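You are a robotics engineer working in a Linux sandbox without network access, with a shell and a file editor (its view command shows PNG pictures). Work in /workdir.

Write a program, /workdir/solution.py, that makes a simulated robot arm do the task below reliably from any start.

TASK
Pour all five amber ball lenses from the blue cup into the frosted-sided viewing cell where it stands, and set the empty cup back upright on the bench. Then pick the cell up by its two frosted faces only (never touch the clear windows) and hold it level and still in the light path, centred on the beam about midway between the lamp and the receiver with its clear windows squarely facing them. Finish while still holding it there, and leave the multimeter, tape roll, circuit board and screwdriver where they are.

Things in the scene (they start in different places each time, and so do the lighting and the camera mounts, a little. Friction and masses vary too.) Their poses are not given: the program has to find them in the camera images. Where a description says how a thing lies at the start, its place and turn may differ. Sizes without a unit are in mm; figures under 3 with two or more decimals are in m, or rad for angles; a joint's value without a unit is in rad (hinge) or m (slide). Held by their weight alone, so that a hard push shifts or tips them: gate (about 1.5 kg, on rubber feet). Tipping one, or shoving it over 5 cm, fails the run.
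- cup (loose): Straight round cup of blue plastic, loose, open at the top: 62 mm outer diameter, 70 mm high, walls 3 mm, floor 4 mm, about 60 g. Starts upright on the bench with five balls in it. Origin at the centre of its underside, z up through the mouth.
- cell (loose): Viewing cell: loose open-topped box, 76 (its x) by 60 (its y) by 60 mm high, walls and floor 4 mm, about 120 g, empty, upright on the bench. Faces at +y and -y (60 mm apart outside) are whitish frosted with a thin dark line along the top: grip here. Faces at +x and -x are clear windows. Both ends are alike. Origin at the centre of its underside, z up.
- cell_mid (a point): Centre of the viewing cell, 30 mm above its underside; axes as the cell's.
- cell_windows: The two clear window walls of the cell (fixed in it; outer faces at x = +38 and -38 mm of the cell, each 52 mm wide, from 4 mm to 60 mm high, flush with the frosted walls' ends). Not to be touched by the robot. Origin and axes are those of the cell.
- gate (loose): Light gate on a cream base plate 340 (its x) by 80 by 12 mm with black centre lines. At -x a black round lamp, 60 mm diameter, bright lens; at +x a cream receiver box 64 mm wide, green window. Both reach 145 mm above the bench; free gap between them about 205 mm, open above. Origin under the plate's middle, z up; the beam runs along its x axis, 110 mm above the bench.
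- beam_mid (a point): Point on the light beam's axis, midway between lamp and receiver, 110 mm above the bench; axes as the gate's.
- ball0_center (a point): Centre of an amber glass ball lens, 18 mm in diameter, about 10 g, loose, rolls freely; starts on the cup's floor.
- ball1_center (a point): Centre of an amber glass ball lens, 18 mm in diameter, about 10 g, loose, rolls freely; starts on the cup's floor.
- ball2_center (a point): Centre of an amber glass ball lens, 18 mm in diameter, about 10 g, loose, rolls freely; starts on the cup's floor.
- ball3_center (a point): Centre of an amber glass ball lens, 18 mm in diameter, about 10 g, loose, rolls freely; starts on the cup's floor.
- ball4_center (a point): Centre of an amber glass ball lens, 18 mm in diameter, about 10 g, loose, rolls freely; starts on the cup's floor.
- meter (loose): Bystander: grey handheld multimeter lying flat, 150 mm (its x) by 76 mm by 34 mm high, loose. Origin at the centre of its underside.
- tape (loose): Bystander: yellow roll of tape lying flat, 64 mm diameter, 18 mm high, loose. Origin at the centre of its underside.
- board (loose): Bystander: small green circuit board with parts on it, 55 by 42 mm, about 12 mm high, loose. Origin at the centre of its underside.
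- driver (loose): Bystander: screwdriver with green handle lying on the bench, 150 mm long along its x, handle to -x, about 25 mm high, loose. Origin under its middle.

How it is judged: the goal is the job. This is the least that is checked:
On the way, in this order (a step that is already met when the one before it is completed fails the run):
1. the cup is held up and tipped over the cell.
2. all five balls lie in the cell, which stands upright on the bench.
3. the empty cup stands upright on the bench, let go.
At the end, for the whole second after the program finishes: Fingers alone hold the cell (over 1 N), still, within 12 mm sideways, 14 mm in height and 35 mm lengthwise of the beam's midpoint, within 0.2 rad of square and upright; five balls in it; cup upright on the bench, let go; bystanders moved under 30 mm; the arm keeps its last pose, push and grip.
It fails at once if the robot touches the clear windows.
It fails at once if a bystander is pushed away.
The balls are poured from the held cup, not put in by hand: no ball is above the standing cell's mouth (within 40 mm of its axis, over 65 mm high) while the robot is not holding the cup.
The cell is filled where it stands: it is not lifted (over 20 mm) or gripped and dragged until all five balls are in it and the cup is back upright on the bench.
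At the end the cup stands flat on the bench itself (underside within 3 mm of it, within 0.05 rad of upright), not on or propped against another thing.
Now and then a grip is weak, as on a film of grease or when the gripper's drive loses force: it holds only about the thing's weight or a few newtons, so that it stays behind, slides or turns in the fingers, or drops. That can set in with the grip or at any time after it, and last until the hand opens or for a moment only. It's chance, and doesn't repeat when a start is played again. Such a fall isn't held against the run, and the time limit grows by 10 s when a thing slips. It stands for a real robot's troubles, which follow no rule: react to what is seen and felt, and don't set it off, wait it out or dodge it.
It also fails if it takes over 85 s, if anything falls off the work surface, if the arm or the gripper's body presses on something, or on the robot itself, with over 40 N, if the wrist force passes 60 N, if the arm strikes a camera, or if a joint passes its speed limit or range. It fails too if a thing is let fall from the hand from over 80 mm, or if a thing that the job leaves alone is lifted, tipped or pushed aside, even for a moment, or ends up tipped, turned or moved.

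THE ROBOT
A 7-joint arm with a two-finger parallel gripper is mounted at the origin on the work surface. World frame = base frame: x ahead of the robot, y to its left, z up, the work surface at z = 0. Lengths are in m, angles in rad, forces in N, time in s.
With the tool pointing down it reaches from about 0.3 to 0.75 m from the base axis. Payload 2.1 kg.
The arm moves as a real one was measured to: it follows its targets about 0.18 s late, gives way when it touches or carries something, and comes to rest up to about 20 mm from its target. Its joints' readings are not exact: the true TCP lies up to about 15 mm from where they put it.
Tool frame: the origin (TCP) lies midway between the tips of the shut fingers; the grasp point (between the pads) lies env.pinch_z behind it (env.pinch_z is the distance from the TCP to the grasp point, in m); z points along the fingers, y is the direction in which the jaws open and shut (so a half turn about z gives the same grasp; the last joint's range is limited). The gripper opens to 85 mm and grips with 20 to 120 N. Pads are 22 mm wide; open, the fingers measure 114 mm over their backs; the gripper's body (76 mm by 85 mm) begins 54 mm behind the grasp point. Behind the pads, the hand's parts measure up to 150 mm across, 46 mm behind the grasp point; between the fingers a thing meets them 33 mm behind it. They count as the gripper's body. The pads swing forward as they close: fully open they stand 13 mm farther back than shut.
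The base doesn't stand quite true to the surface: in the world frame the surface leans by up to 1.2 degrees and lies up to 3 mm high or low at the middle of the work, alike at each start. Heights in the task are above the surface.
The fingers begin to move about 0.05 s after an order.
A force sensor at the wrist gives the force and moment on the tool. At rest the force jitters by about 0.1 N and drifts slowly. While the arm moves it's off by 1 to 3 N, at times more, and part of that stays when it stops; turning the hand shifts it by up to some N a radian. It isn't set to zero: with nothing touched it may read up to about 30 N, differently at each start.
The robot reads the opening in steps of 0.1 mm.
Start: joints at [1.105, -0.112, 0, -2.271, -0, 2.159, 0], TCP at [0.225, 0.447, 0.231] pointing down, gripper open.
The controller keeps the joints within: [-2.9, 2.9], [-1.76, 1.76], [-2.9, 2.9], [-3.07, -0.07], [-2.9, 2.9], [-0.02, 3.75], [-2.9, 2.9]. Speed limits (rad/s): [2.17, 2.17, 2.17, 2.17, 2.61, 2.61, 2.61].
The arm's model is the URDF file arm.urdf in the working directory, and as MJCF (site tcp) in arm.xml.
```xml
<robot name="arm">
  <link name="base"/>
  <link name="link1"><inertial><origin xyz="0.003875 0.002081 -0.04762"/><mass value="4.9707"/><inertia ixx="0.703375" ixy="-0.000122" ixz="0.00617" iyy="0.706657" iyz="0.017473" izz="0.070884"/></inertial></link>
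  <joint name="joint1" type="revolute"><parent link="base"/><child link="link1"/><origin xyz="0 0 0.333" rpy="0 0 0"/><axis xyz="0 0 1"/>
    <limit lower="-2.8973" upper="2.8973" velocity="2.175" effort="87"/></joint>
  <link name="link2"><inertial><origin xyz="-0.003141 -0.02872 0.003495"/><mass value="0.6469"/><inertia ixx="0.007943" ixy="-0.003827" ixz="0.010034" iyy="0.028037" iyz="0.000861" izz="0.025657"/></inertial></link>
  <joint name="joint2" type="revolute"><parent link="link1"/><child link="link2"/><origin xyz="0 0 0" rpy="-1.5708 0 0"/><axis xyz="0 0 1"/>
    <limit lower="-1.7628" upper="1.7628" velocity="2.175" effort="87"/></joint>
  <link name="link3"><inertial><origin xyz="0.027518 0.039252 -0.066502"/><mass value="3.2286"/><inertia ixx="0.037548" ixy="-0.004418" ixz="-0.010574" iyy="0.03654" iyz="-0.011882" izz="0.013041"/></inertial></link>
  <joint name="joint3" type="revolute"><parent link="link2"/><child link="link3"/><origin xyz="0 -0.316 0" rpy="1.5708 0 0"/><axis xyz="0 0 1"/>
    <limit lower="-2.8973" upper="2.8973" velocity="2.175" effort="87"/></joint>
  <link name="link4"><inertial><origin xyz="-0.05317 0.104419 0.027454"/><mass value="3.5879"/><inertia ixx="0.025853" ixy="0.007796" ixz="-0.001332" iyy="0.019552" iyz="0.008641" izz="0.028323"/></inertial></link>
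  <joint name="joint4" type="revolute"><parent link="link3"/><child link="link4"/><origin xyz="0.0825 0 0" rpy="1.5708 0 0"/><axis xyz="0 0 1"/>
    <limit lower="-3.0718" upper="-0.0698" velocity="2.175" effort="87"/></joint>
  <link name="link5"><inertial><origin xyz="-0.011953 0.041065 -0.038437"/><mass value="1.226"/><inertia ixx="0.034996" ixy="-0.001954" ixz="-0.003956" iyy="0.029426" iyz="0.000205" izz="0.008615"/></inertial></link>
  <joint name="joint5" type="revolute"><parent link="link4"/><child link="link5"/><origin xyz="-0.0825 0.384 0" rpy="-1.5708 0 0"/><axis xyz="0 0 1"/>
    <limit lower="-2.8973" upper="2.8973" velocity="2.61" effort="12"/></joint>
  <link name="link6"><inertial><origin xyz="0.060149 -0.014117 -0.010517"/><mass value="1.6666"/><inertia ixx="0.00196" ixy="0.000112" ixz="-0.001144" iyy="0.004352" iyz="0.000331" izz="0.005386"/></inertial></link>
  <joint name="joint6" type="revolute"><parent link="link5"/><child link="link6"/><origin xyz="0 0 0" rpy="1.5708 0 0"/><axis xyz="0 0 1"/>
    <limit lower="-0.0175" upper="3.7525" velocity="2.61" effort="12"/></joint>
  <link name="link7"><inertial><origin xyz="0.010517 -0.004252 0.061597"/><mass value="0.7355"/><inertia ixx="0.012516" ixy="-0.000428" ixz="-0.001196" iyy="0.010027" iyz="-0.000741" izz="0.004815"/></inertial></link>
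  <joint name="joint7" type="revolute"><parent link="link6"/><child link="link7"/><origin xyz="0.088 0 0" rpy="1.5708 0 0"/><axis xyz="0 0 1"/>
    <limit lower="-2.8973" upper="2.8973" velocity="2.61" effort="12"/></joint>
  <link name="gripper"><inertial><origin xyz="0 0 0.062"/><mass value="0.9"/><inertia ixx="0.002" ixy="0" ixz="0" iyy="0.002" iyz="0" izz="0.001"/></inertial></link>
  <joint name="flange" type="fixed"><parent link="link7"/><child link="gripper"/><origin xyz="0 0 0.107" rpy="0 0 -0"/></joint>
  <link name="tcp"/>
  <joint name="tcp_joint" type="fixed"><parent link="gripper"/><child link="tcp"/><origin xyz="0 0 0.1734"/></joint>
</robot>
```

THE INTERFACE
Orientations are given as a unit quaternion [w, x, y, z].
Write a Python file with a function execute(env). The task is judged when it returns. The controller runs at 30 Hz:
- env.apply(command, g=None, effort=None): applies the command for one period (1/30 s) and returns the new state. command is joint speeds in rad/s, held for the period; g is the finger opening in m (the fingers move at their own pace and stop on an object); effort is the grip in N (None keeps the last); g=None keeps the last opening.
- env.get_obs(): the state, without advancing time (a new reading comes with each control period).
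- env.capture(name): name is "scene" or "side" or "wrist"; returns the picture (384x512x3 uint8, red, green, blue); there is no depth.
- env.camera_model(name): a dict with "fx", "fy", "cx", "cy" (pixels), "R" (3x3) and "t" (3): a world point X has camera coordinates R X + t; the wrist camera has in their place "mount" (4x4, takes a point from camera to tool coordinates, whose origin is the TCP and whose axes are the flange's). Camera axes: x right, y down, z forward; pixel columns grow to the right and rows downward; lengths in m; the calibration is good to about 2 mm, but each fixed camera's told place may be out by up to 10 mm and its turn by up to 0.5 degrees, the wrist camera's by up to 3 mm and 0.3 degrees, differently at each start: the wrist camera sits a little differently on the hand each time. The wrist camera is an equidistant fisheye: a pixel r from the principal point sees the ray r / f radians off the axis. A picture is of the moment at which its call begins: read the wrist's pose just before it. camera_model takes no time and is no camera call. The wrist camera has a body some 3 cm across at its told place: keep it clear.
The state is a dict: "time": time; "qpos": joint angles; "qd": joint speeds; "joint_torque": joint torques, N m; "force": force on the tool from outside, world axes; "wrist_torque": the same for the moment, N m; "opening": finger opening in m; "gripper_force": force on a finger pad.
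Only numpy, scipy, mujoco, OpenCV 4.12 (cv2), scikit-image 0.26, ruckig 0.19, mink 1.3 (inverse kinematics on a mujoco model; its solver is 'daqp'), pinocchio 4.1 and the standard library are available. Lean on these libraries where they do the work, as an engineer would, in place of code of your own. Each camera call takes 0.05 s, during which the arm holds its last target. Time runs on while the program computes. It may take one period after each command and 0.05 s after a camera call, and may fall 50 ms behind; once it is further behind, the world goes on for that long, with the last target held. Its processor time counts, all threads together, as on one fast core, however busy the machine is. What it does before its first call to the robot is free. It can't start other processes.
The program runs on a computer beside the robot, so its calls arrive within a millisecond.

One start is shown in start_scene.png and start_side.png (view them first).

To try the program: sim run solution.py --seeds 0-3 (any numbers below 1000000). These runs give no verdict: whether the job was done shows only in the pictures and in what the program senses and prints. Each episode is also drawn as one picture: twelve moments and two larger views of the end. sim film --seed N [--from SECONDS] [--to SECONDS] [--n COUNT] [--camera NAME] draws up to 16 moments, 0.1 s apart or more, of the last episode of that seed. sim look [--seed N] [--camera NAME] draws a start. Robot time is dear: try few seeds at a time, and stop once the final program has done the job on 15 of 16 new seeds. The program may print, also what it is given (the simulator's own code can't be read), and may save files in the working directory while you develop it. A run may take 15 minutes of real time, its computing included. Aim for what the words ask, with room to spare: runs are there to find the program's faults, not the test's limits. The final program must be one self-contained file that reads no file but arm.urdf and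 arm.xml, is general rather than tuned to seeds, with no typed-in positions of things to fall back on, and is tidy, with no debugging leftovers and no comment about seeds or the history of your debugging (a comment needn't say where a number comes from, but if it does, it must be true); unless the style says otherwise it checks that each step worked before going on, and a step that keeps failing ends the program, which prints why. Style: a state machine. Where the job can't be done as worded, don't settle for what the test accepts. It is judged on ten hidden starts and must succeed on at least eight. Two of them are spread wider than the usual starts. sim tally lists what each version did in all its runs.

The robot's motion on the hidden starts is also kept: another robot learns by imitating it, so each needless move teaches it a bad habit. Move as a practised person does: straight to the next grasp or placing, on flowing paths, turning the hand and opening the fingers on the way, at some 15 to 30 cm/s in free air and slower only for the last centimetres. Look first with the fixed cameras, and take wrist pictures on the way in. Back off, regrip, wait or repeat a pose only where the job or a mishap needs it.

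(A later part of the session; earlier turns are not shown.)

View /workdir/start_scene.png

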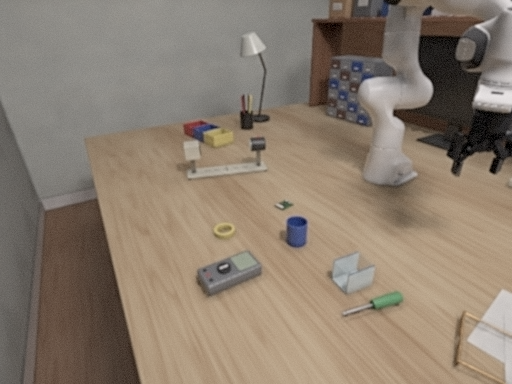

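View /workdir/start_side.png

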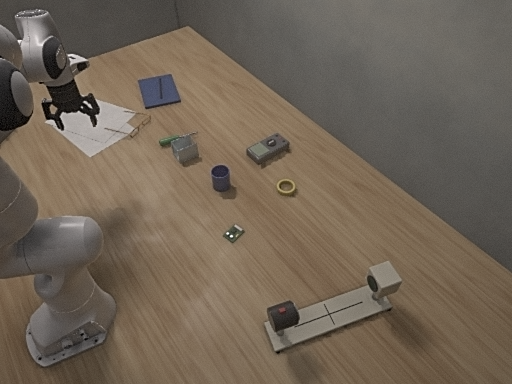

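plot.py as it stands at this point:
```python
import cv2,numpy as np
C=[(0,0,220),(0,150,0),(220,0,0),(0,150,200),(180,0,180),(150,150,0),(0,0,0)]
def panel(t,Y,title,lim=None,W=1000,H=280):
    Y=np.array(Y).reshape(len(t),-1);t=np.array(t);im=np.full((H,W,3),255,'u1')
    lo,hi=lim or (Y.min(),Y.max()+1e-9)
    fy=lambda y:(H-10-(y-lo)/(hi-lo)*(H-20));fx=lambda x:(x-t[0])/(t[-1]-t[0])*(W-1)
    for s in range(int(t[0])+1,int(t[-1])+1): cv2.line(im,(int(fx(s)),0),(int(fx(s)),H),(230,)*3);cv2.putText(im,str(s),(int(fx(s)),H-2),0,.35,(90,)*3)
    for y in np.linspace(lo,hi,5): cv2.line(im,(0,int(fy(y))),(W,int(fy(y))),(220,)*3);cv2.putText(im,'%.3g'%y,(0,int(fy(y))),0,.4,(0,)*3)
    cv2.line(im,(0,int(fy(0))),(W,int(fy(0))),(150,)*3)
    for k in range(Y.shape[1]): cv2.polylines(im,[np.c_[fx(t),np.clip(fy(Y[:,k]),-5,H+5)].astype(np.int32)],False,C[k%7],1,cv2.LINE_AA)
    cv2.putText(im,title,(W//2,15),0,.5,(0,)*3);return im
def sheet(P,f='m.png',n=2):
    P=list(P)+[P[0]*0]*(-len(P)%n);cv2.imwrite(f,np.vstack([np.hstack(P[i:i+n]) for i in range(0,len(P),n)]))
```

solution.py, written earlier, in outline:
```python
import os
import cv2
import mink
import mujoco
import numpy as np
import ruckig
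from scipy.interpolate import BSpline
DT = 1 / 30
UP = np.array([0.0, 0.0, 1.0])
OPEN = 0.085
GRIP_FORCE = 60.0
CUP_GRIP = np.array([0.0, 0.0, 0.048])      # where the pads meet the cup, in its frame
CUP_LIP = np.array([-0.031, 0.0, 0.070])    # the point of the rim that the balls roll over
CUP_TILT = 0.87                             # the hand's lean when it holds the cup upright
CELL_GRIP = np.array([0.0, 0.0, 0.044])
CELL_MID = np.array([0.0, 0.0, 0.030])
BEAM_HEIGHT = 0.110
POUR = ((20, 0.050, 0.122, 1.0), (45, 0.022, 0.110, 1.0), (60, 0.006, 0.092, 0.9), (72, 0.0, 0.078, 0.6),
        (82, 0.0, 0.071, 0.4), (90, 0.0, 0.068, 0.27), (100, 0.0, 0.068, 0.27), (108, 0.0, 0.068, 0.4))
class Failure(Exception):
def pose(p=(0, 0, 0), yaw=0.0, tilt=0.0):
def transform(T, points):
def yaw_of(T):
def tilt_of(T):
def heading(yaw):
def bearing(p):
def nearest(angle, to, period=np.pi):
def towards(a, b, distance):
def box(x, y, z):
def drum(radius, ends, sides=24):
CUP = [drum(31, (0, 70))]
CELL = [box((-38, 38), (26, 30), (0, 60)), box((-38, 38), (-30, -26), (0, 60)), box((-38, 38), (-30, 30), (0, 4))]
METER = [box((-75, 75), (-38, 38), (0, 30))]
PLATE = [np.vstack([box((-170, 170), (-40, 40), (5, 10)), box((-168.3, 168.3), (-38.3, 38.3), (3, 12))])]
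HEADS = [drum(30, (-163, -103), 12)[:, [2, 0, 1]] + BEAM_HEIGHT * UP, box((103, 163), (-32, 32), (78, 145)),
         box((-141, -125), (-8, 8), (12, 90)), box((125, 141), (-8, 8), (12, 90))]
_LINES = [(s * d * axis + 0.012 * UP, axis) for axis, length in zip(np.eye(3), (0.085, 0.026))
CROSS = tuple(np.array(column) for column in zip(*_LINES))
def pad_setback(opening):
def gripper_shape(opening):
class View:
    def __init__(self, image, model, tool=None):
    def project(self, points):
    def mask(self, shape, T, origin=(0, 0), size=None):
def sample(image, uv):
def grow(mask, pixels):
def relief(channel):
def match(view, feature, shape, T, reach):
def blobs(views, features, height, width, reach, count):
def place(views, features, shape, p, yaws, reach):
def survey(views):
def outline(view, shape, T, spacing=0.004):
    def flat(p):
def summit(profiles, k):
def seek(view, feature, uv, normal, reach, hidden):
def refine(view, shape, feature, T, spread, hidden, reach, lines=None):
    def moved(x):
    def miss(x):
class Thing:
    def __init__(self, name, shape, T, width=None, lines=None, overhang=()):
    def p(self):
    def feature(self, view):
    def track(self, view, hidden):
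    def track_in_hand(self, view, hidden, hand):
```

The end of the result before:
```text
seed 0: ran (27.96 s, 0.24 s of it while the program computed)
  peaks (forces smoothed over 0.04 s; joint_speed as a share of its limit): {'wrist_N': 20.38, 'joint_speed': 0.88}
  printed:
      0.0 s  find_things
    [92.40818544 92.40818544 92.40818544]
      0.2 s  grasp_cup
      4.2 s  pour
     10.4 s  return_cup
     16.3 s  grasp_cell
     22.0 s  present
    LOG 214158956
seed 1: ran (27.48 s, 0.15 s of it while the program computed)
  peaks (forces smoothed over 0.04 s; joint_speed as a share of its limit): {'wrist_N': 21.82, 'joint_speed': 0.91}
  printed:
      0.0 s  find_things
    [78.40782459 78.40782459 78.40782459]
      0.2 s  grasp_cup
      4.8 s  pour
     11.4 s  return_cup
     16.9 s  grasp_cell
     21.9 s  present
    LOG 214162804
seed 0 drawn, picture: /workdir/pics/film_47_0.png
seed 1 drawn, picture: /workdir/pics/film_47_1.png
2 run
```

```bash
cd /workdir; cat > show.py <<'E'
import sys,pickle
from plot import *
import solution as S, mujoco
np.set_printoptions(precision=1,suppress=True,linewidth=170)
R=pickle.load(open('data/run%s.pkl'%sys.argv[1],'rb'));L=R['log']
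t0,t1=(float(sys.argv[2]),float(sys.argv[3])) if len(sys.argv)>3 else (0,99)
m=mujoco.MjModel.from_xml_path('arm.xml');d=mujoco.MjData(m)
def fk(q):
    d.qpos[:]=q;mujoco.mj_kinematics(m,d);return d.site_xpos[0]-.0247*d.site_xmat[0].reshape(3,3)[:,2]
L=[l for l in L if t0<=l['time']<=t1]
t=np.array([l['time'] for l in L]);p=np.array([fk(l['qpos']) for l in L]);pl=np.array([l['plan'] for l in L]);rt=[l['ref'][0] for l in L]
due=np.array([np.interp(t-S.Arm.LAG,rt,pl[:,k]) for k in range(3)]).T
sheet([panel(t,1000*(p-due),'err',(-12,12)),panel(t,np.linalg.norm(np.gradient(p,t,axis=0),axis=1),'speed',(0,.4)),panel(t,p,'pos'),panel(t,pl[:,3:5],'yaw tilt'),panel(t,[l['qd'] for l in L],'qd',(-2.6,2.6)),panel(t,[l['cmd'] for l in L],'cmd',(-2.6,2.6)),panel(t,[l['force']-L[0]['force'] for l in L],'F'),panel(t,[(1000*l['opening'],l['gripper_force']) for l in L],'grip',(0,100))])
W=[x for x in R['pics'] if x['n']=='wrist' and t0<=x['o']['time']<=t1];out=[]
for x in W:
    v=S.View(x['im'],x['m'],x['tool']);o=x['im'][...,::-1].copy();s=''
    for n,T,(U,sh,c) in x['fits']:
        pts,_=S.outline(v,{'cup':S.CUP,'cell':S.CELL,'gate':S.PLATE}[n],U)
        for u in v.project(S.transform(U,pts)): cv2.circle(o,tuple(np.round(u).astype(int)),1,(0,255,0) if sh>.55 else (0,0,255),-1)
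        s+=' %s %.2f %d'%(n,sh,c)
    for nm,n,r,pre,T,h in x['ev']:
        if nm=='track' and r: s+=' |%s %s %.1f'%(n,1000*T[:3,3],np.degrees(S.yaw_of(T)))
        if nm!='track': s+=' |H %s %s %.1f'%(r,1000*h[:3,3],np.degrees(S.tilt_of(h)))
    if '-q' not in sys.argv: print('%.1f'%x['o']['time'],s)
    cv2.putText(o,'%.1f'%x['o']['time'],(5,20),0,.7,(0,255,255),2);out.append(o)
if out: sheet([cv2.resize(out[i],None,fx=.78,fy=.78,interpolation=cv2.INTER_AREA) for i in np.unique(np.linspace(0,len(out)-1,25).astype(int))],'w.png',5)
E
python show.py 0 0 99
```

View /workdir/w.png

View /workdir/m.png

```text
0.4 
0.9 
1.2  cell 0.98 40 |cell [538.4 378.3  11.3] 5.6
1.7  cell 0.00 0
2.0  cup 0.96 81 |cup [664.2  10.4   6.7] -92.2
2.4  cup 0.86 72 |cup [664.9  11.    4.1] -92.4
2.8  cup 0.82 67 |cup [663.9  12.6   3.4] -92.5
3.2  cup 0.74 62 |cup [661.5  12.7   2.6] -92.4
3.6  cup 0.73 38 |cup [659.3  14.3   4.7] -92.4
4.0  cup 0.63 32
4.4  cup 0.92 23 |H False [ 33.7   0.  -29.7] -50.0
4.8  cup 0.96 24 |H False [ 33.7   0.  -29.7] -50.0
5.2  cup 0.96 24 |H False [ 33.7   0.  -29.7] -50.0
5.6  cup 0.92 23 |H False [ 33.7   0.  -29.7] -50.0
6.0  cup 0.96 24 |H False [ 33.7   0.  -29.7] -50.0
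6.4  cup 0.70 14 cell 0.00 0 |H False [ 33.7   0.  -29.7] -50.0
6.7  cup 1.00 25 cell 0.00 0 |H True [ 38.1  -0.5 -34.5] -50.6
7.1  cup 0.85 22 cell 0.00 0 |H False [ 38.1  -0.5 -34.5] -50.6
7.5  cup 0.93 25 cell 0.00 0 |H True [ 37.3  -0.6 -37.1] -48.8
7.9  cup 0.57 12 |H False [ 37.3  -0.6 -37.1] -48.8
8.3  cup 0.80 20 cell 0.00 0 |H False [ 37.3  -0.6 -37.1] -48.8
8.7  cup 0.00 0 cell 0.10 9 |H False [ 37.3  -0.6 -37.1] -48.8
9.0  cup 0.00 0 cell 0.00 0 |H False [ 37.3  -0.6 -37.1] -48.8
9.4  cup 0.00 0 cell 0.16 10 |H False [ 37.3  -0.6 -37.1] -48.8
9.8  cup 0.00 0 cell 0.00 0 |H False [ 37.3  -0.6 -37.1] -48.8
10.3  cup 0.00 0 cell 0.00 0 |H False [ 37.3  -0.6 -37.1] -48.8
10.6  cup 0.00 0 cell 0.00 0 |H False [ 37.3  -0.6 -37.1] -48.8
11.0  cup 0.00 0 cell 0.13 10 |H False [ 37.3  -0.6 -37.1] -48.8
11.4  cup 0.00 0 cell 0.09 8 |H False [ 37.3  -0.6 -37.1] -48.8
11.8  cup 0.00 0 cell 0.00 0 |H False [ 37.3  -0.6 -37.1] -48.8
12.2  cup 0.00 0 cell 0.00 0 |H False [ 37.3  -0.6 -37.1] -48.8
12.6  cup 0.00 0 cell 0.00 0 |H False [ 37.3  -0.6 -37.1] -48.8
12.9  cup 0.00 0 cell 0.00 0 |H False [ 37.3  -0.6 -37.1] -48.8
13.3  cup 0.00 0 cell 0.00 0 |H False [ 37.3  -0.6 -37.1] -48.8
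13.7  cup 0.00 0 |H False [ 37.3  -0.6 -37.1] -48.8
14.1  cup 0.00 0 |H False [ 37.3  -0.6 -37.1] -48.8
14.5  cup 0.00 0 |H False [ 37.3  -0.6 -37.1] -48.8
14.9  cup 0.00 0 |H False [ 37.3  -0.6 -37.1] -48.8
15.3  cup 0.00 0 |H False [ 37.3  -0.6 -37.1] -48.8
15.7  cup 0.00 0 |H False [ 37.3  -0.6 -37.1] -48.8
16.1  cup 0.00 0 |H False [ 37.3  -0.6 -37.1] -48.8
16.5  cup 0.00 0
16.9  cup 0.00 0
17.3  cup 0.00 0
17.6  cup 0.05 4
18.0  cup 0.15 13 cell 0.00 0
18.4  cup 0.40 31 cell 0.00 0
18.8  cell 0.00 0
19.2  cell 0.00 0
19.6  cell 0.00 0
20.0  cell 0.00 0
20.4  cell 0.00 0
20.7  cell 0.00 0
22.2  cell 0.00 0 |H False [  5.6   0.  -39.1] -0.5
22.6  cell 0.00 0 |H False [  5.6   0.  -39.1] -0.5
23.0  cell 0.00 0 |H False [  5.6   0.  -39.1] -0.5
23.4  cell 0.00 0 |H False [  5.6   0.  -39.1] -0.5
23.8  cell 0.00 0 |H False [  5.6   0.  -39.1] -0.5
24.1  cell 0.00 0 |H False [  5.6   0.  -39.1] -0.5
24.5  cell 0.00 0 gate 0.97 187 |H False [  5.6   0.  -39.1] -0.5 |gate [ 461.  -352.1    6.9] -18.5
24.9  cell 0.00 0 gate 0.94 186 |H False [  5.6   0.  -39.1] -0.5 |gate [ 461.1 -356.8    4.5] -18.2
25.3  cell 0.00 0 gate 1.00 115 |H False [  5.6   0.  -39.1] -0.5 |gate [ 462.6 -357.3    2.3] -18.1
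25.7  cell 0.00 0 gate 1.00 58 |H False [  5.6   0.  -39.1] -0.5 |gate [ 462.7 -357.     0.6] -17.9
26.4  cell 0.00 0 gate 1.00 58 |H False [  5.6   0.  -39.1] -0.5 |gate [ 462.7 -356.8   -0. ] -17.8
```

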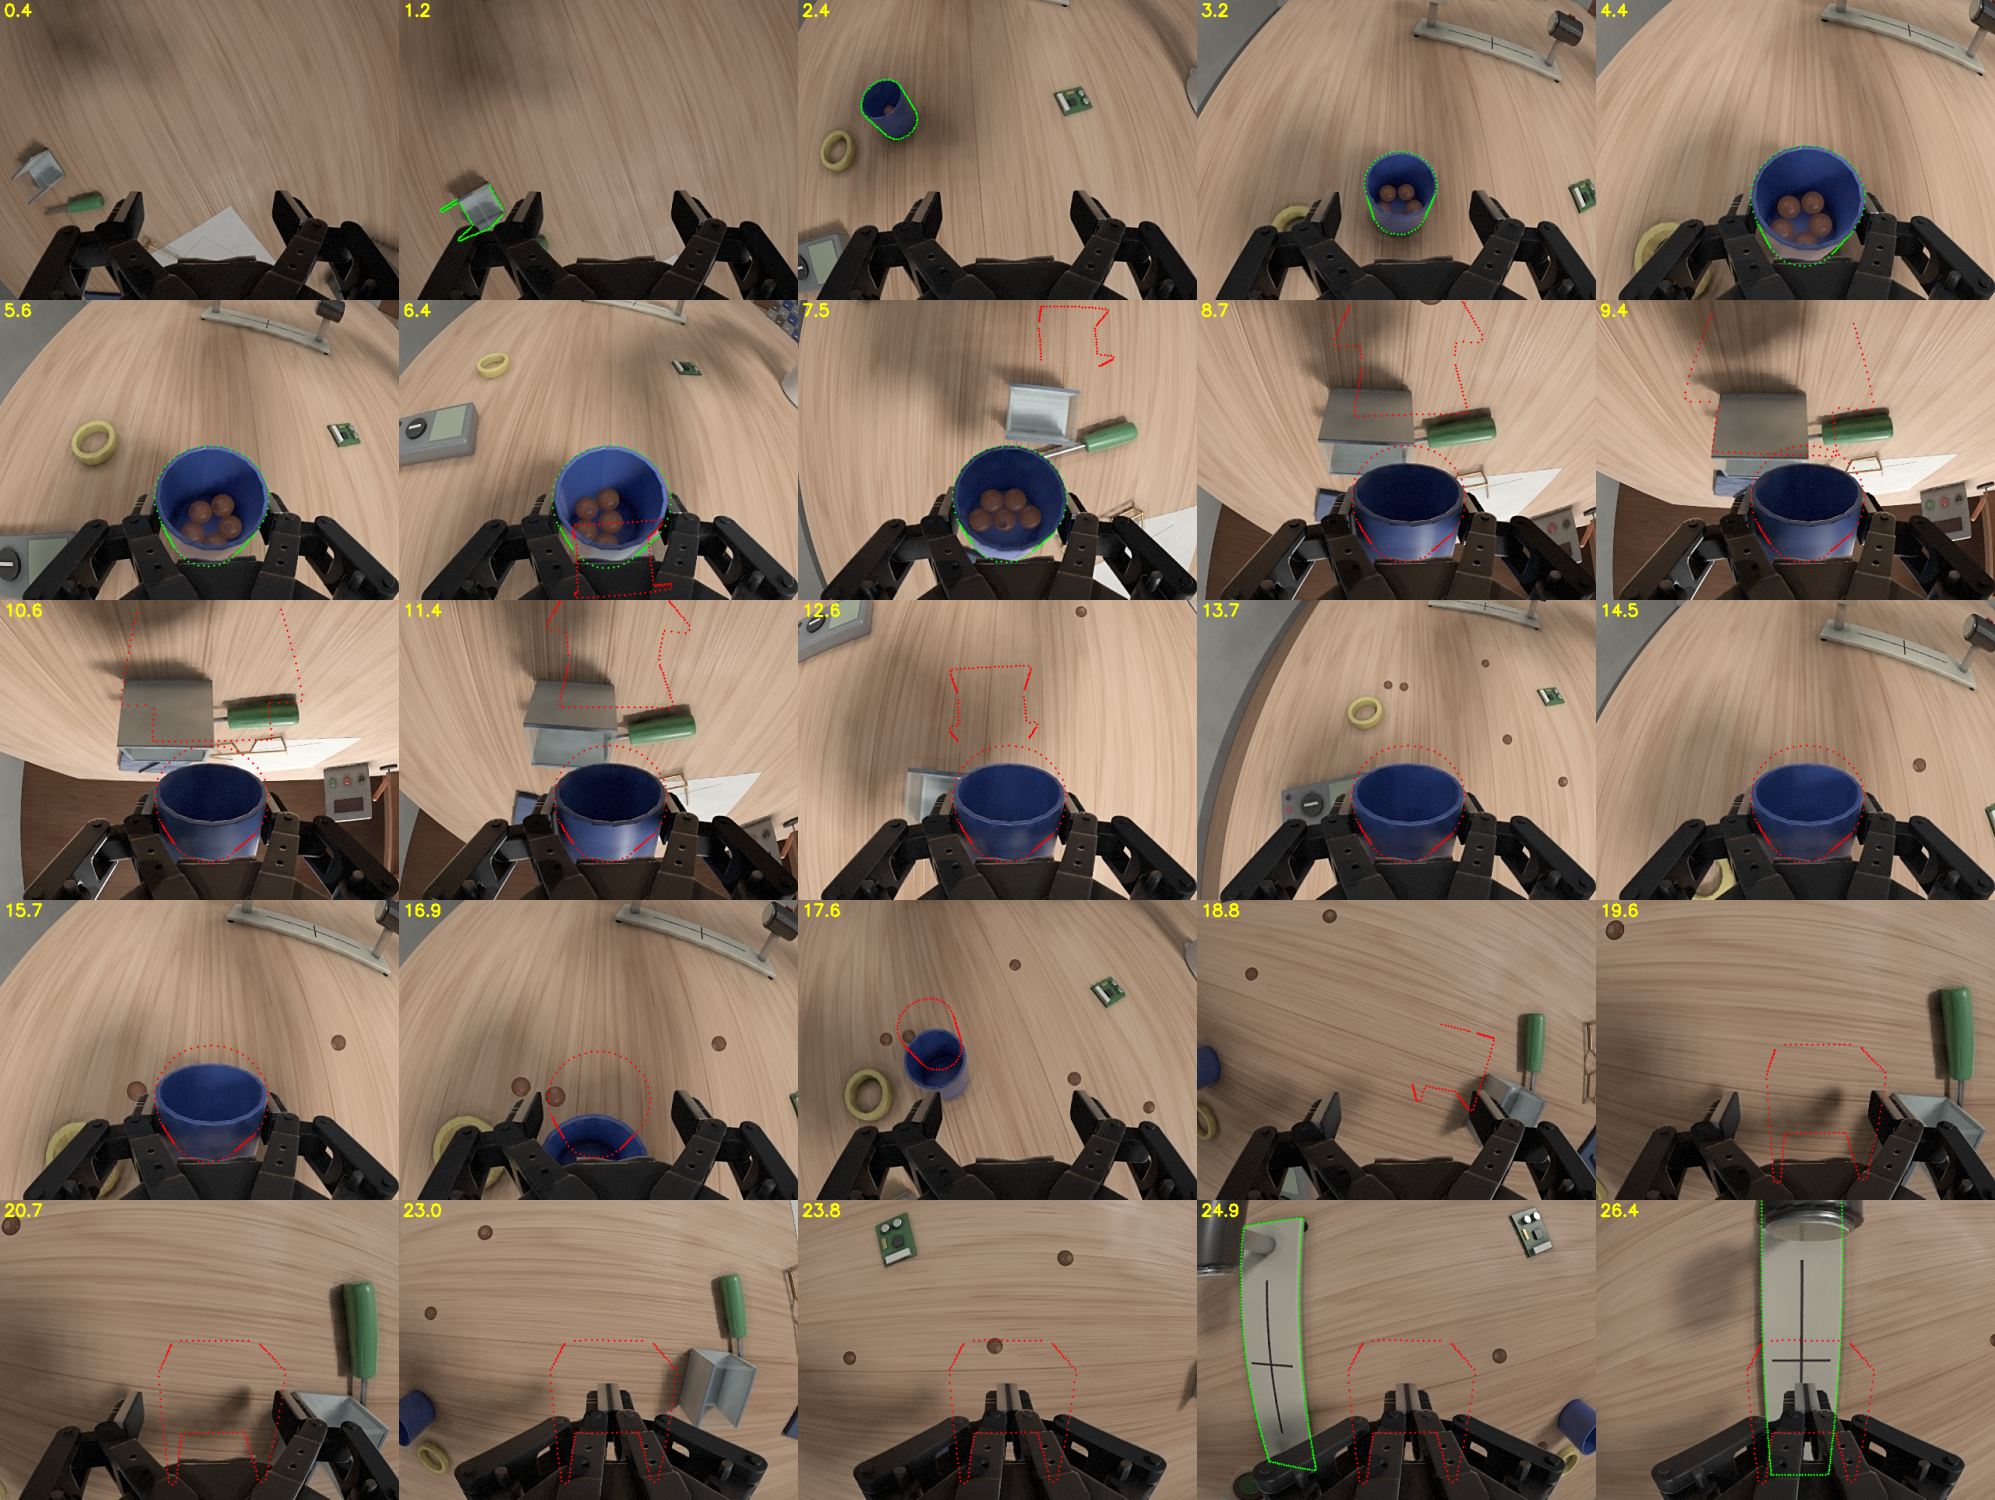

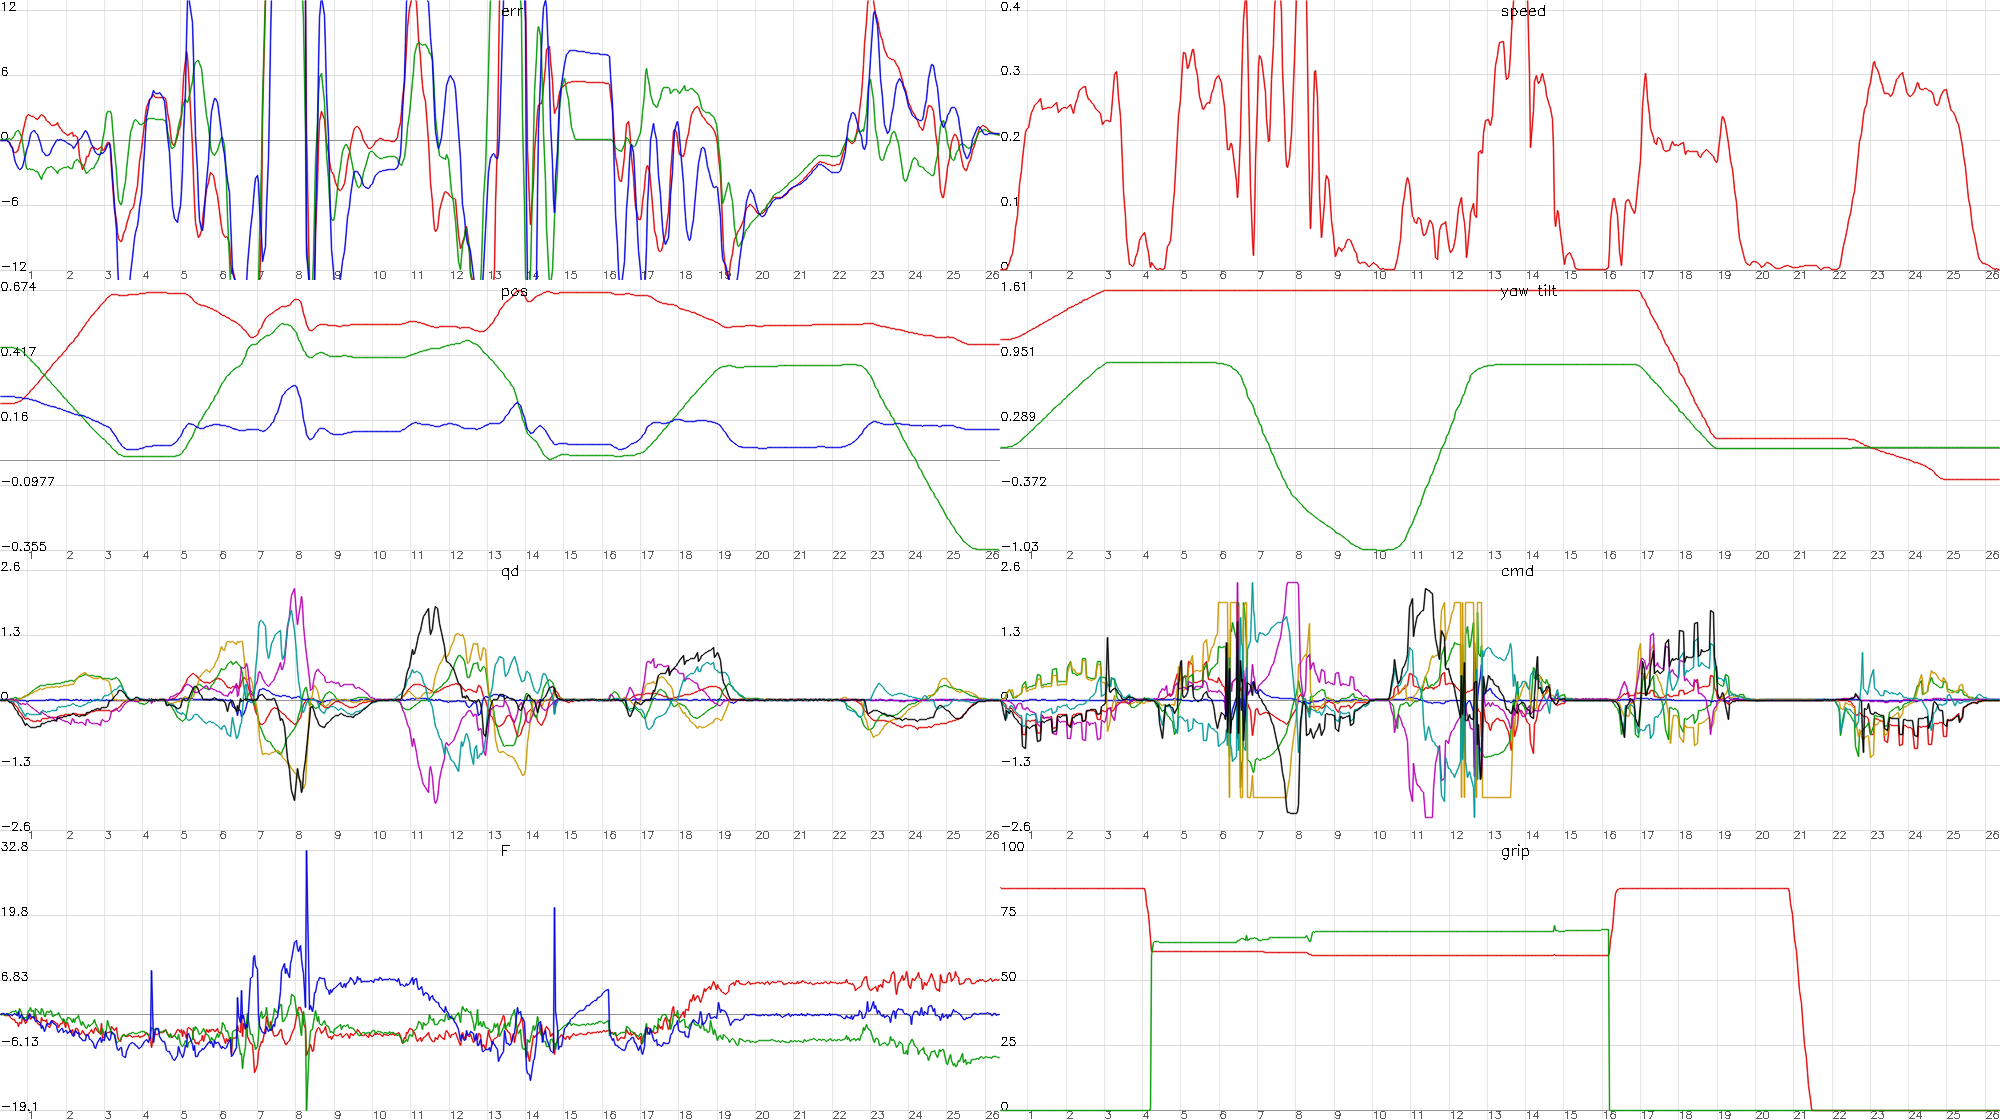

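```bash
cd /workdir; cat > fit2.py <<'E'
import pickle,glob,mujoco,numpy as np
np.set_printoptions(precision=3,suppress=True,linewidth=170)
m=mujoco.MjModel.from_xml_path('arm.xml');d=mujoco.MjData(m)
def load():
    out=[]
    for f in sorted(glob.glob('data/p_*'))[:2]:
        L=pickle.load(open(f,'rb'))['log'];out.append((L,np.array([l['ref'] for l in L])))
    for f in ('data/run0.pkl','data/run1.pkl'):
        R=pickle.load(open(f,'rb'));L=R['log'];out.append((L,R['pics'][0]['o']['qpos']+np.cumsum([l['cmd'] for l in L],0)/30))
    return out
if __name__=='__main__':
 DD=load();pre=[]
 for L,tg in DD:
    t=np.array([l['time'] for l in L]);q=np.array([l['qpos'] for l in L]);qd=np.array([l['qd'] for l in L]);tau=np.array([l['joint_torque'] for l in L]);Js=[];G=[];Ma=[]
    qdd=np.gradient(qd,t,axis=0)
    for i in range(len(t)):
        d.qpos[:]=q[i];d.qvel[:]=qd[i];mujoco.mj_forward(m,d);J=np.zeros((6,7));mujoco.mj_jacSite(m,d,J[:3],J[3:],0);Js.append(J);G.append(d.qfrc_bias.copy());r=np.zeros(7);mujoco.mj_mulM(m,d,r,qdd[i]);Ma.append(r)
    pre.append((t,q,qd,tau-G,np.array(Js),tg,np.array(Ma)))
 for back in (0,.1734):
  for dl in (0,.02,.04,.06,.08):
   for mode in ('tau','dyn'):
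    A=[];b=[]
    for t,q,qd,tau,Js,tg,Ma in pre:
        tt=np.c_[t-1/30,t].ravel()+np.arange(2*len(t))*1e-9;tv=np.stack([np.vstack([tg[:1],tg[:-1]]),tg],1).reshape(-1,7)
        e=np.array([np.interp(t-dl,tt,tv[:,j]) for j in range(7)]).T-q
        for i in range(5,len(t)):
            J=Js[i].copy();z=J[3:,6];J[:3]+=np.cross(J[3:].T,-back*z).T
            Pt,Pr=J[:3].T@J[:3],J[3:].T@J[3:]
            row=np.c_[np.diag(e[i]),-np.diag(qd[i]),Pt@e[i],Pr@e[i],-Pt@qd[i],-Pr@qd[i],np.eye(7)]
            if mode=='tau': A.append(np.c_[row,-np.diag(np.tanh(qd[i]/.02))]);b.append(tau[i])
            else:
                k=abs(qd[i])>.04;A.append(np.c_[row,-np.diag(np.sign(qd[i]))][k]);b.append(Ma[i][k])
    A=np.vstack(A);b=np.concatenate(b);c=np.linalg.lstsq(A,b,rcond=None)[0]
    print(back,dl,mode,np.std(A@c-b).round(3),b.std().round(2),c[:7].round(0),c[7:14].round(1),c[14:18].round(0),c[25:].round(2))
 from plot import *
 t,q,qd,tau,Js,tg,Ma=pre[0]
 sheet([panel(t,np.c_[tau[:,j],Ma[:,j],qd[:,j]*3,(tg-q)[:,j]*10],str(j+1)) for j in range(7)])
E
python fit2.py
```

View /workdir/m.png

```text
0 0 tau 1.565 2.23 [94. 67. 38.  2. 21. 12.  8.] [16.4 13.7 12.6  1.3  3.5  2.6  1.4] [-24.  -7. -12.  -2.] [-0.05  0.49 -0.81 -1.06 -0.42 -0.51 -0.43]
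0 0 dyn 1.203 1.76 [84. 49. -8.  0.  8.  6.  1.] [15.5 11.1 -2.3  0.7  1.4  1.1  0.2] [55. -4.  2. -1.] [ 0.75  1.13 -0.18  0.08  0.36  0.06 -0.  ]
0 0.02 tau 1.536 2.23 [111.  81.  47.   2.  27.  15.   9.] [17.5 15.8 13.1  1.4  3.8  2.8  1.4] [-28.  -7. -13.  -1.] [ 0.03  0.65 -0.68 -1.05 -0.29 -0.45 -0.4 ]
0 0.02 dyn 1.166 1.76 [104.  61. -10.   1.  11.   8.   1.] [16.8 13.1 -2.7  0.9  1.6  1.2  0.2] [54. -3.  1. -1.] [ 0.87  1.27 -0.2   0.07  0.4   0.11 -0.01]
0 0.04 tau 1.509 2.23 [132.  96.  56.   2.  33.  19.  10.] [18.4 17.7 13.5  1.4  4.   3.   1.4] [-33.  -5. -14.  -1.] [ 0.11  0.82 -0.54 -1.07 -0.14 -0.36 -0.35]
0 0.04 dyn 1.144 1.76 [129.  75. -11.   1.  14.  10.   1.] [18.  15.1 -3.   1.1  1.7  1.2  0.2] [52. -2.  0. -1.] [ 0.99  1.42 -0.21  0.06  0.45  0.17  0.  ]
0 0.06 tau 1.48 2.23 [157. 114.  66.   1.  43.  23.  12.] [19.1 19.4 13.9  1.3  4.2  3.2  1.4] [-37.  -4. -15.  -1.] [ 0.19  1.   -0.4  -1.09  0.05 -0.24 -0.29]
0 0.06 dyn 1.141 1.76 [158.  91. -12.   2.  21.  12.   1.] [19.1 17.  -3.3  1.3  2.1  1.3  0.2] [49. -1. -1. -0.] [ 1.11  1.56 -0.22  0.04  0.57  0.24  0.02]
0 0.08 tau 1.501 2.23 [167. 121.  72.   1.  46.  25.  12.] [17.9 19.  13.6  1.1  3.8  2.9  1.2] [-39.  -3. -16.  -0.] [ 0.15  1.02 -0.32 -1.1   0.13 -0.22 -0.26]
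0 0.08 dyn 1.201 1.76 [179. 102. -14.   2.  23.  13.   0.] [18.5 17.6 -3.4  1.4  1.8  1.1  0. ] [48. -1. -2. -0.] [ 1.13  1.62 -0.24  0.02  0.59  0.26  0.01]
0.1734 0 tau 1.564 2.23 [92. 68. 54.  1. 23. 13.  8.] [17.2 14.3 14.   1.2  3.9  2.8  1.5] [-16. -10. -13.  -2.] [ 0.02  0.54 -0.61 -1.05 -0.51 -0.53 -0.45]
0.1734 0 dyn 1.177 1.76 [73. 46. -2.  1.  8.  6.  1.] [14.5 10.3 -1.5  0.8  1.5  1.4  0.2] [73. -3.  3. -1.] [ 0.81  1.36 -0.32  0.07  0.21 -0.02  0.01]
0.1734 0.02 tau 1.535 2.23 [109.  82.  67.   1.  28.  16.   9.] [18.3 16.6 15.   1.2  4.2  3.   1.5] [-20. -10. -14.  -2.] [ 0.1   0.71 -0.46 -1.04 -0.39 -0.47 -0.43]
0.1734 0.02 dyn 1.139 1.76 [92. 58. -2.  1. 11.  7.  1.] [15.8 12.3 -1.7  1.   1.7  1.4  0.2] [75. -3.  2. -1.] [ 0.93  1.5  -0.3   0.07  0.24  0.01 -0.  ]
0.1734 0.04 tau 1.507 2.23 [128.  98.  81.   1.  36.  19.  10.] [19.2 18.7 16.   1.2  4.5  3.1  1.5] [-24. -10. -16.  -2.] [ 0.18  0.88 -0.31 -1.05 -0.25 -0.4  -0.39]
0.1734 0.04 dyn 1.114 1.76 [115.  73.  -2.   2.  14.   8.   1.] [16.9 14.4 -1.9  1.2  1.8  1.3  0.1] [75. -3.  1. -1.] [ 1.05  1.64 -0.28  0.06  0.29  0.04 -0.01]
0.1734 0.06 tau 1.478 2.23 [151. 116.  96.   1.  46.  23.  12.] [20.  20.7 16.9  1.1  4.8  3.2  1.4] [-28.  -9. -17.  -2.] [ 0.26  1.07 -0.15 -1.06 -0.06 -0.31 -0.34]
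0.1734 0.06 dyn 1.111 1.76 [143.  89.  -1.   2.  21.   9.   0.] [18.1 16.5 -2.   1.4  2.2  1.2  0.1] [74. -3. -0. -1.] [ 1.16  1.78 -0.26  0.06  0.39  0.06 -0.02]
0.1734 0.08 tau 1.498 2.23 [159. 124. 105.   1.  50.  23.  12.] [18.7 20.4 16.8  1.   4.4  2.8  1.2] [-30.  -8. -18.  -1.] [ 0.22  1.1  -0.06 -1.07  0.02 -0.3  -0.33]
0.1734 0.08 dyn 1.17 1.76 [162.  99.  -2.   2.  20.   6.  -2.] [17.4 17.  -1.9  1.4  1.8  0.7 -0.1] [76. -3. -1. -1.] [ 1.18  1.83 -0.24  0.05  0.38  0.   -0.06]
```

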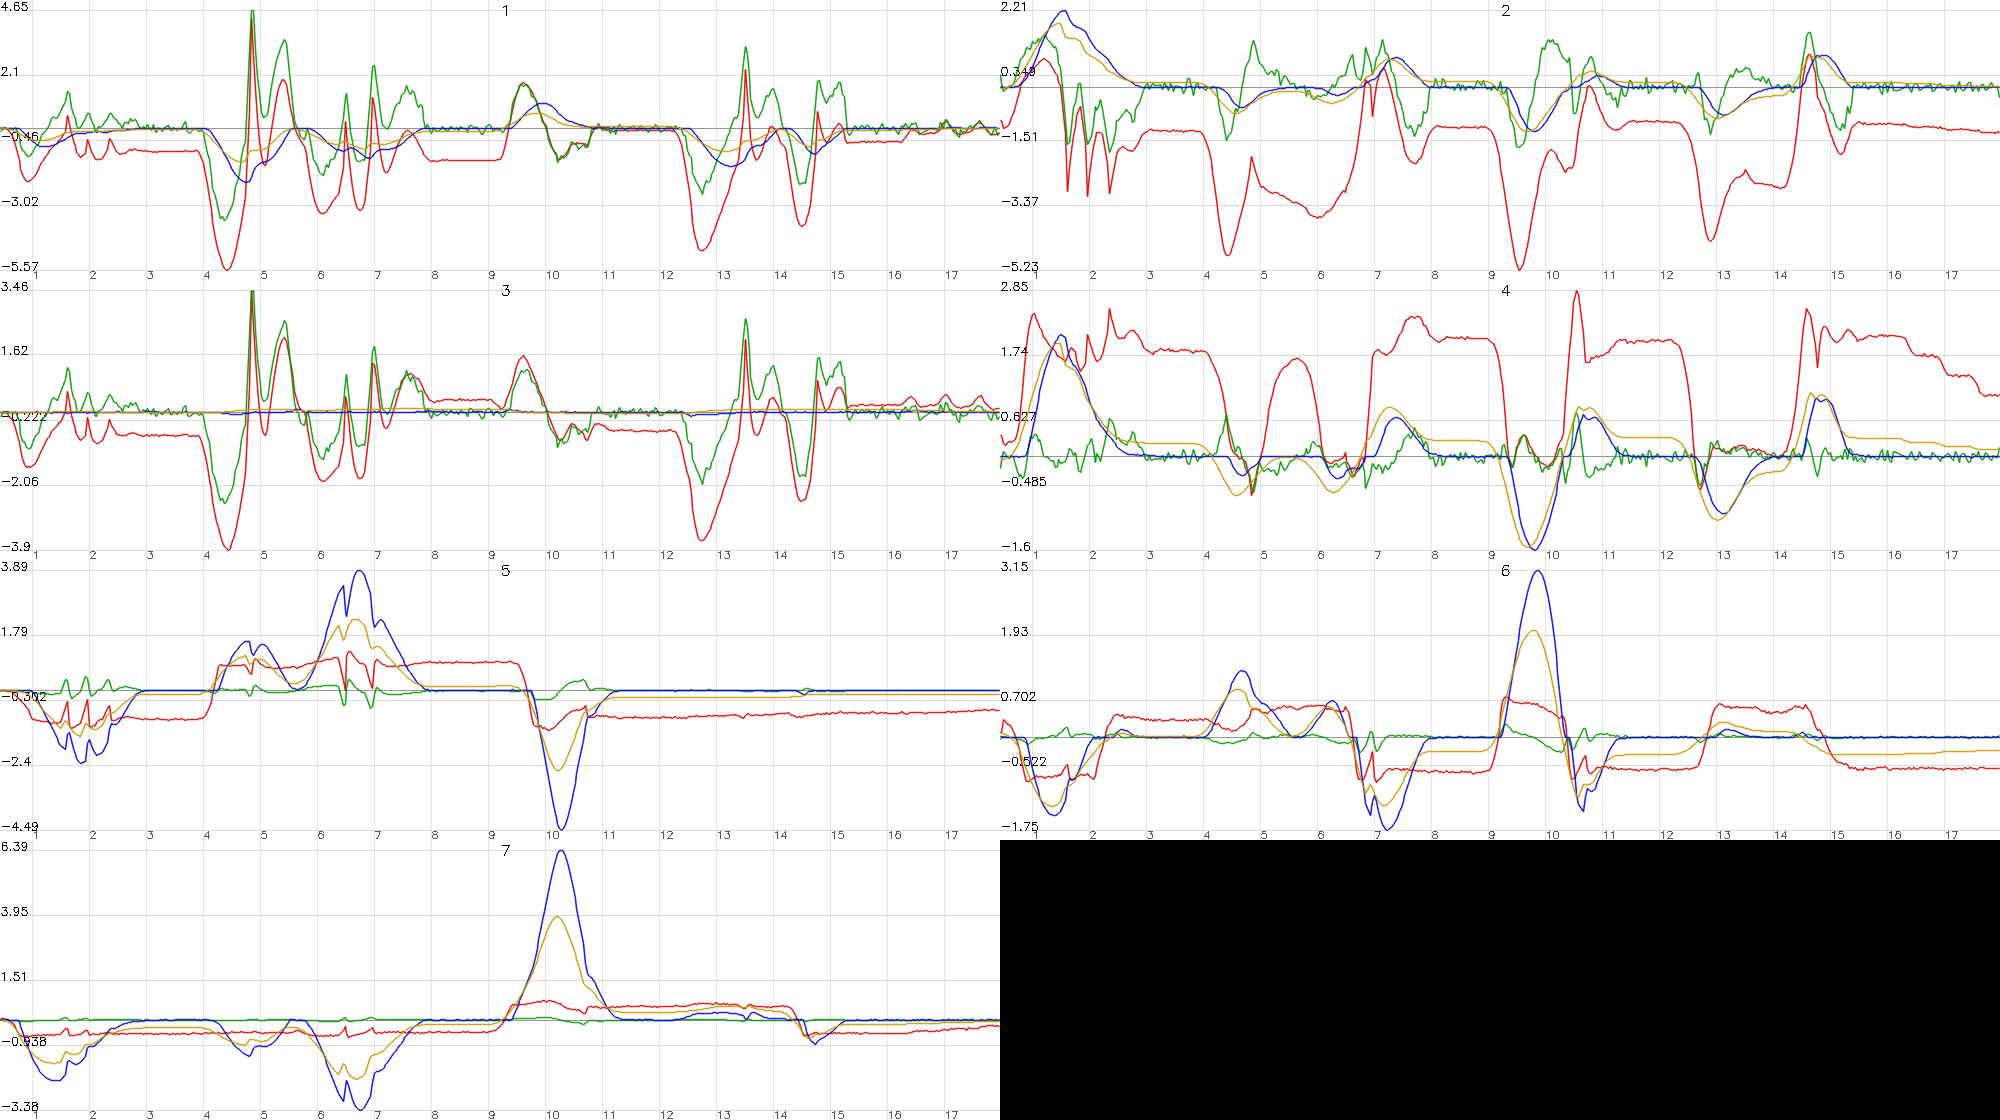

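```bash
cd /workdir; cat > fit3.py <<'E'
from fit2 import *
from scipy.signal import lfilter
DD=load();pre=[]
for n,(L,tg) in enumerate(DD):
    t=np.array([l['time'] for l in L]);q=np.array([l['qpos'] for l in L]);qd=np.array([l['qd'] for l in L]);tau=np.array([l['joint_torque'] for l in L]);Js=[];G=[]
    for i in range(len(t)):
        d.qpos[:]=q[i];d.qvel[:]=qd[i];mujoco.mj_forward(m,d);J=np.zeros((6,7));mujoco.mj_jacSite(m,d,J[:3],J[3:],0);Js.append(J);G.append(d.qfrc_bias.copy())
    pre.append((t,q,qd,tau-G,np.array(Js),tg,(t>.5)&((t<(99,99,3.8,3.8)[n])|((n==2)&(t>17)))))
res=[]
for back in (0,.1,.1734):
 for dl in (0,.01,.02,.03,.045,.06):
  for fl in (0.001,.02,.04,.06,.08):
    A=[];b=[]
    for t,q,qd,tau,Js,tg,ok in pre:
        tt=np.c_[t-1/30,t].ravel()+np.arange(2*len(t))*1e-9;tv=np.stack([np.vstack([tg[:1],tg[:-1]]),tg],1).reshape(-1,7)
        T=np.arange(0,t[-1]+.01,.002);a=np.exp(-.002/fl)
        e=np.array([np.interp(t-dl,T,lfilter([1-a],[1,-a],np.interp(T,tt,tv[:,j])-tv[0,j])+tv[0,j]) for j in range(7)]).T-q
        for i in np.nonzero(ok)[0]:
            J=Js[i].copy();z=J[3:,6];Jz=np.cross(J[3:].T,z).T;J[:3]-=back*Jz
            Pt,Pr=J[:3].T@J[:3],J[3:].T@J[3:]
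            A.append(np.c_[np.diag(e[i]),-np.diag(qd[i]),Pt@e[i],Pr@e[i],-Pt@qd[i],-Pr@qd[i],np.eye(7),J[2],Jz[2]]);b.append(tau[i])
    A=np.vstack(A);b=np.concatenate(b);c=np.linalg.lstsq(A,b,rcond=None)[0]
    res.append((np.std(A@c-b),back,dl,fl,c))
for r in sorted(res,key=lambda r:r[0])[:6]: c=r[4];print(np.round(r[:4],3),c[:7].round(0),c[7:14].round(1),c[14:18].round(1),c[18:].round(2))
E
python fit3.py
```

```text
[0.149 0.173 0.06  0.001] [45. 29. 37. 23. 34. 25.  7.] [ 5.3  6.2 -2.1  5.2  3.1  2.3  0.8] [403.9  15.7  36.2   2. ] [-0.09  0.06  0.06 -0.22 -0.03 -0.01 -0.04  1.84 -0.13]
[0.169 0.173 0.045 0.02 ] [45. 29. 36. 24. 34. 25.  6.] [ 5.2  6.1 -1.   5.2  3.   2.2  0.7] [417.2  16.   36.2   2. ] [-0.08  0.08  0.07 -0.24 -0.02 -0.01 -0.04  1.84 -0.14]
[0.198 0.173 0.06  0.02 ] [50. 29. 31. 25. 35. 25.  5.] [ 4.9  6.  -2.5  5.3  2.6  1.9  0.5] [461.7  17.8  35.    1.9] [-0.05  0.21  0.09 -0.34 -0.01 -0.04 -0.03  1.9  -0.21]
[0.203 0.173 0.03  0.04 ] [45. 30. 36. 24. 34. 25.  6.] [4.9 6.1 0.1 5.1 2.7 2.1 0.7] [423.5  16.   34.8   1.9] [-0.08  0.1   0.07 -0.26 -0.03 -0.02 -0.04  1.86 -0.14]
[0.212 0.173 0.045 0.04 ] [49. 29. 31. 24. 35. 25.  5.] [ 4.6  5.9 -1.   5.2  2.3  1.7  0.5] [471.9  17.8  33.6   1.8] [-0.04  0.24  0.1  -0.37 -0.01 -0.04 -0.03  1.92 -0.22]
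[0.212 0.1   0.06  0.001] [67. 40. 16. 19. 34. 30.  9.] [ 7.5  6.9 -5.1  4.6  3.2  2.8  1.1] [363.7  10.6  33.1   1.3] [ 0.01  0.09  0.1  -0.2   0.02  0.01 -0.06  1.92 -0.26]
```

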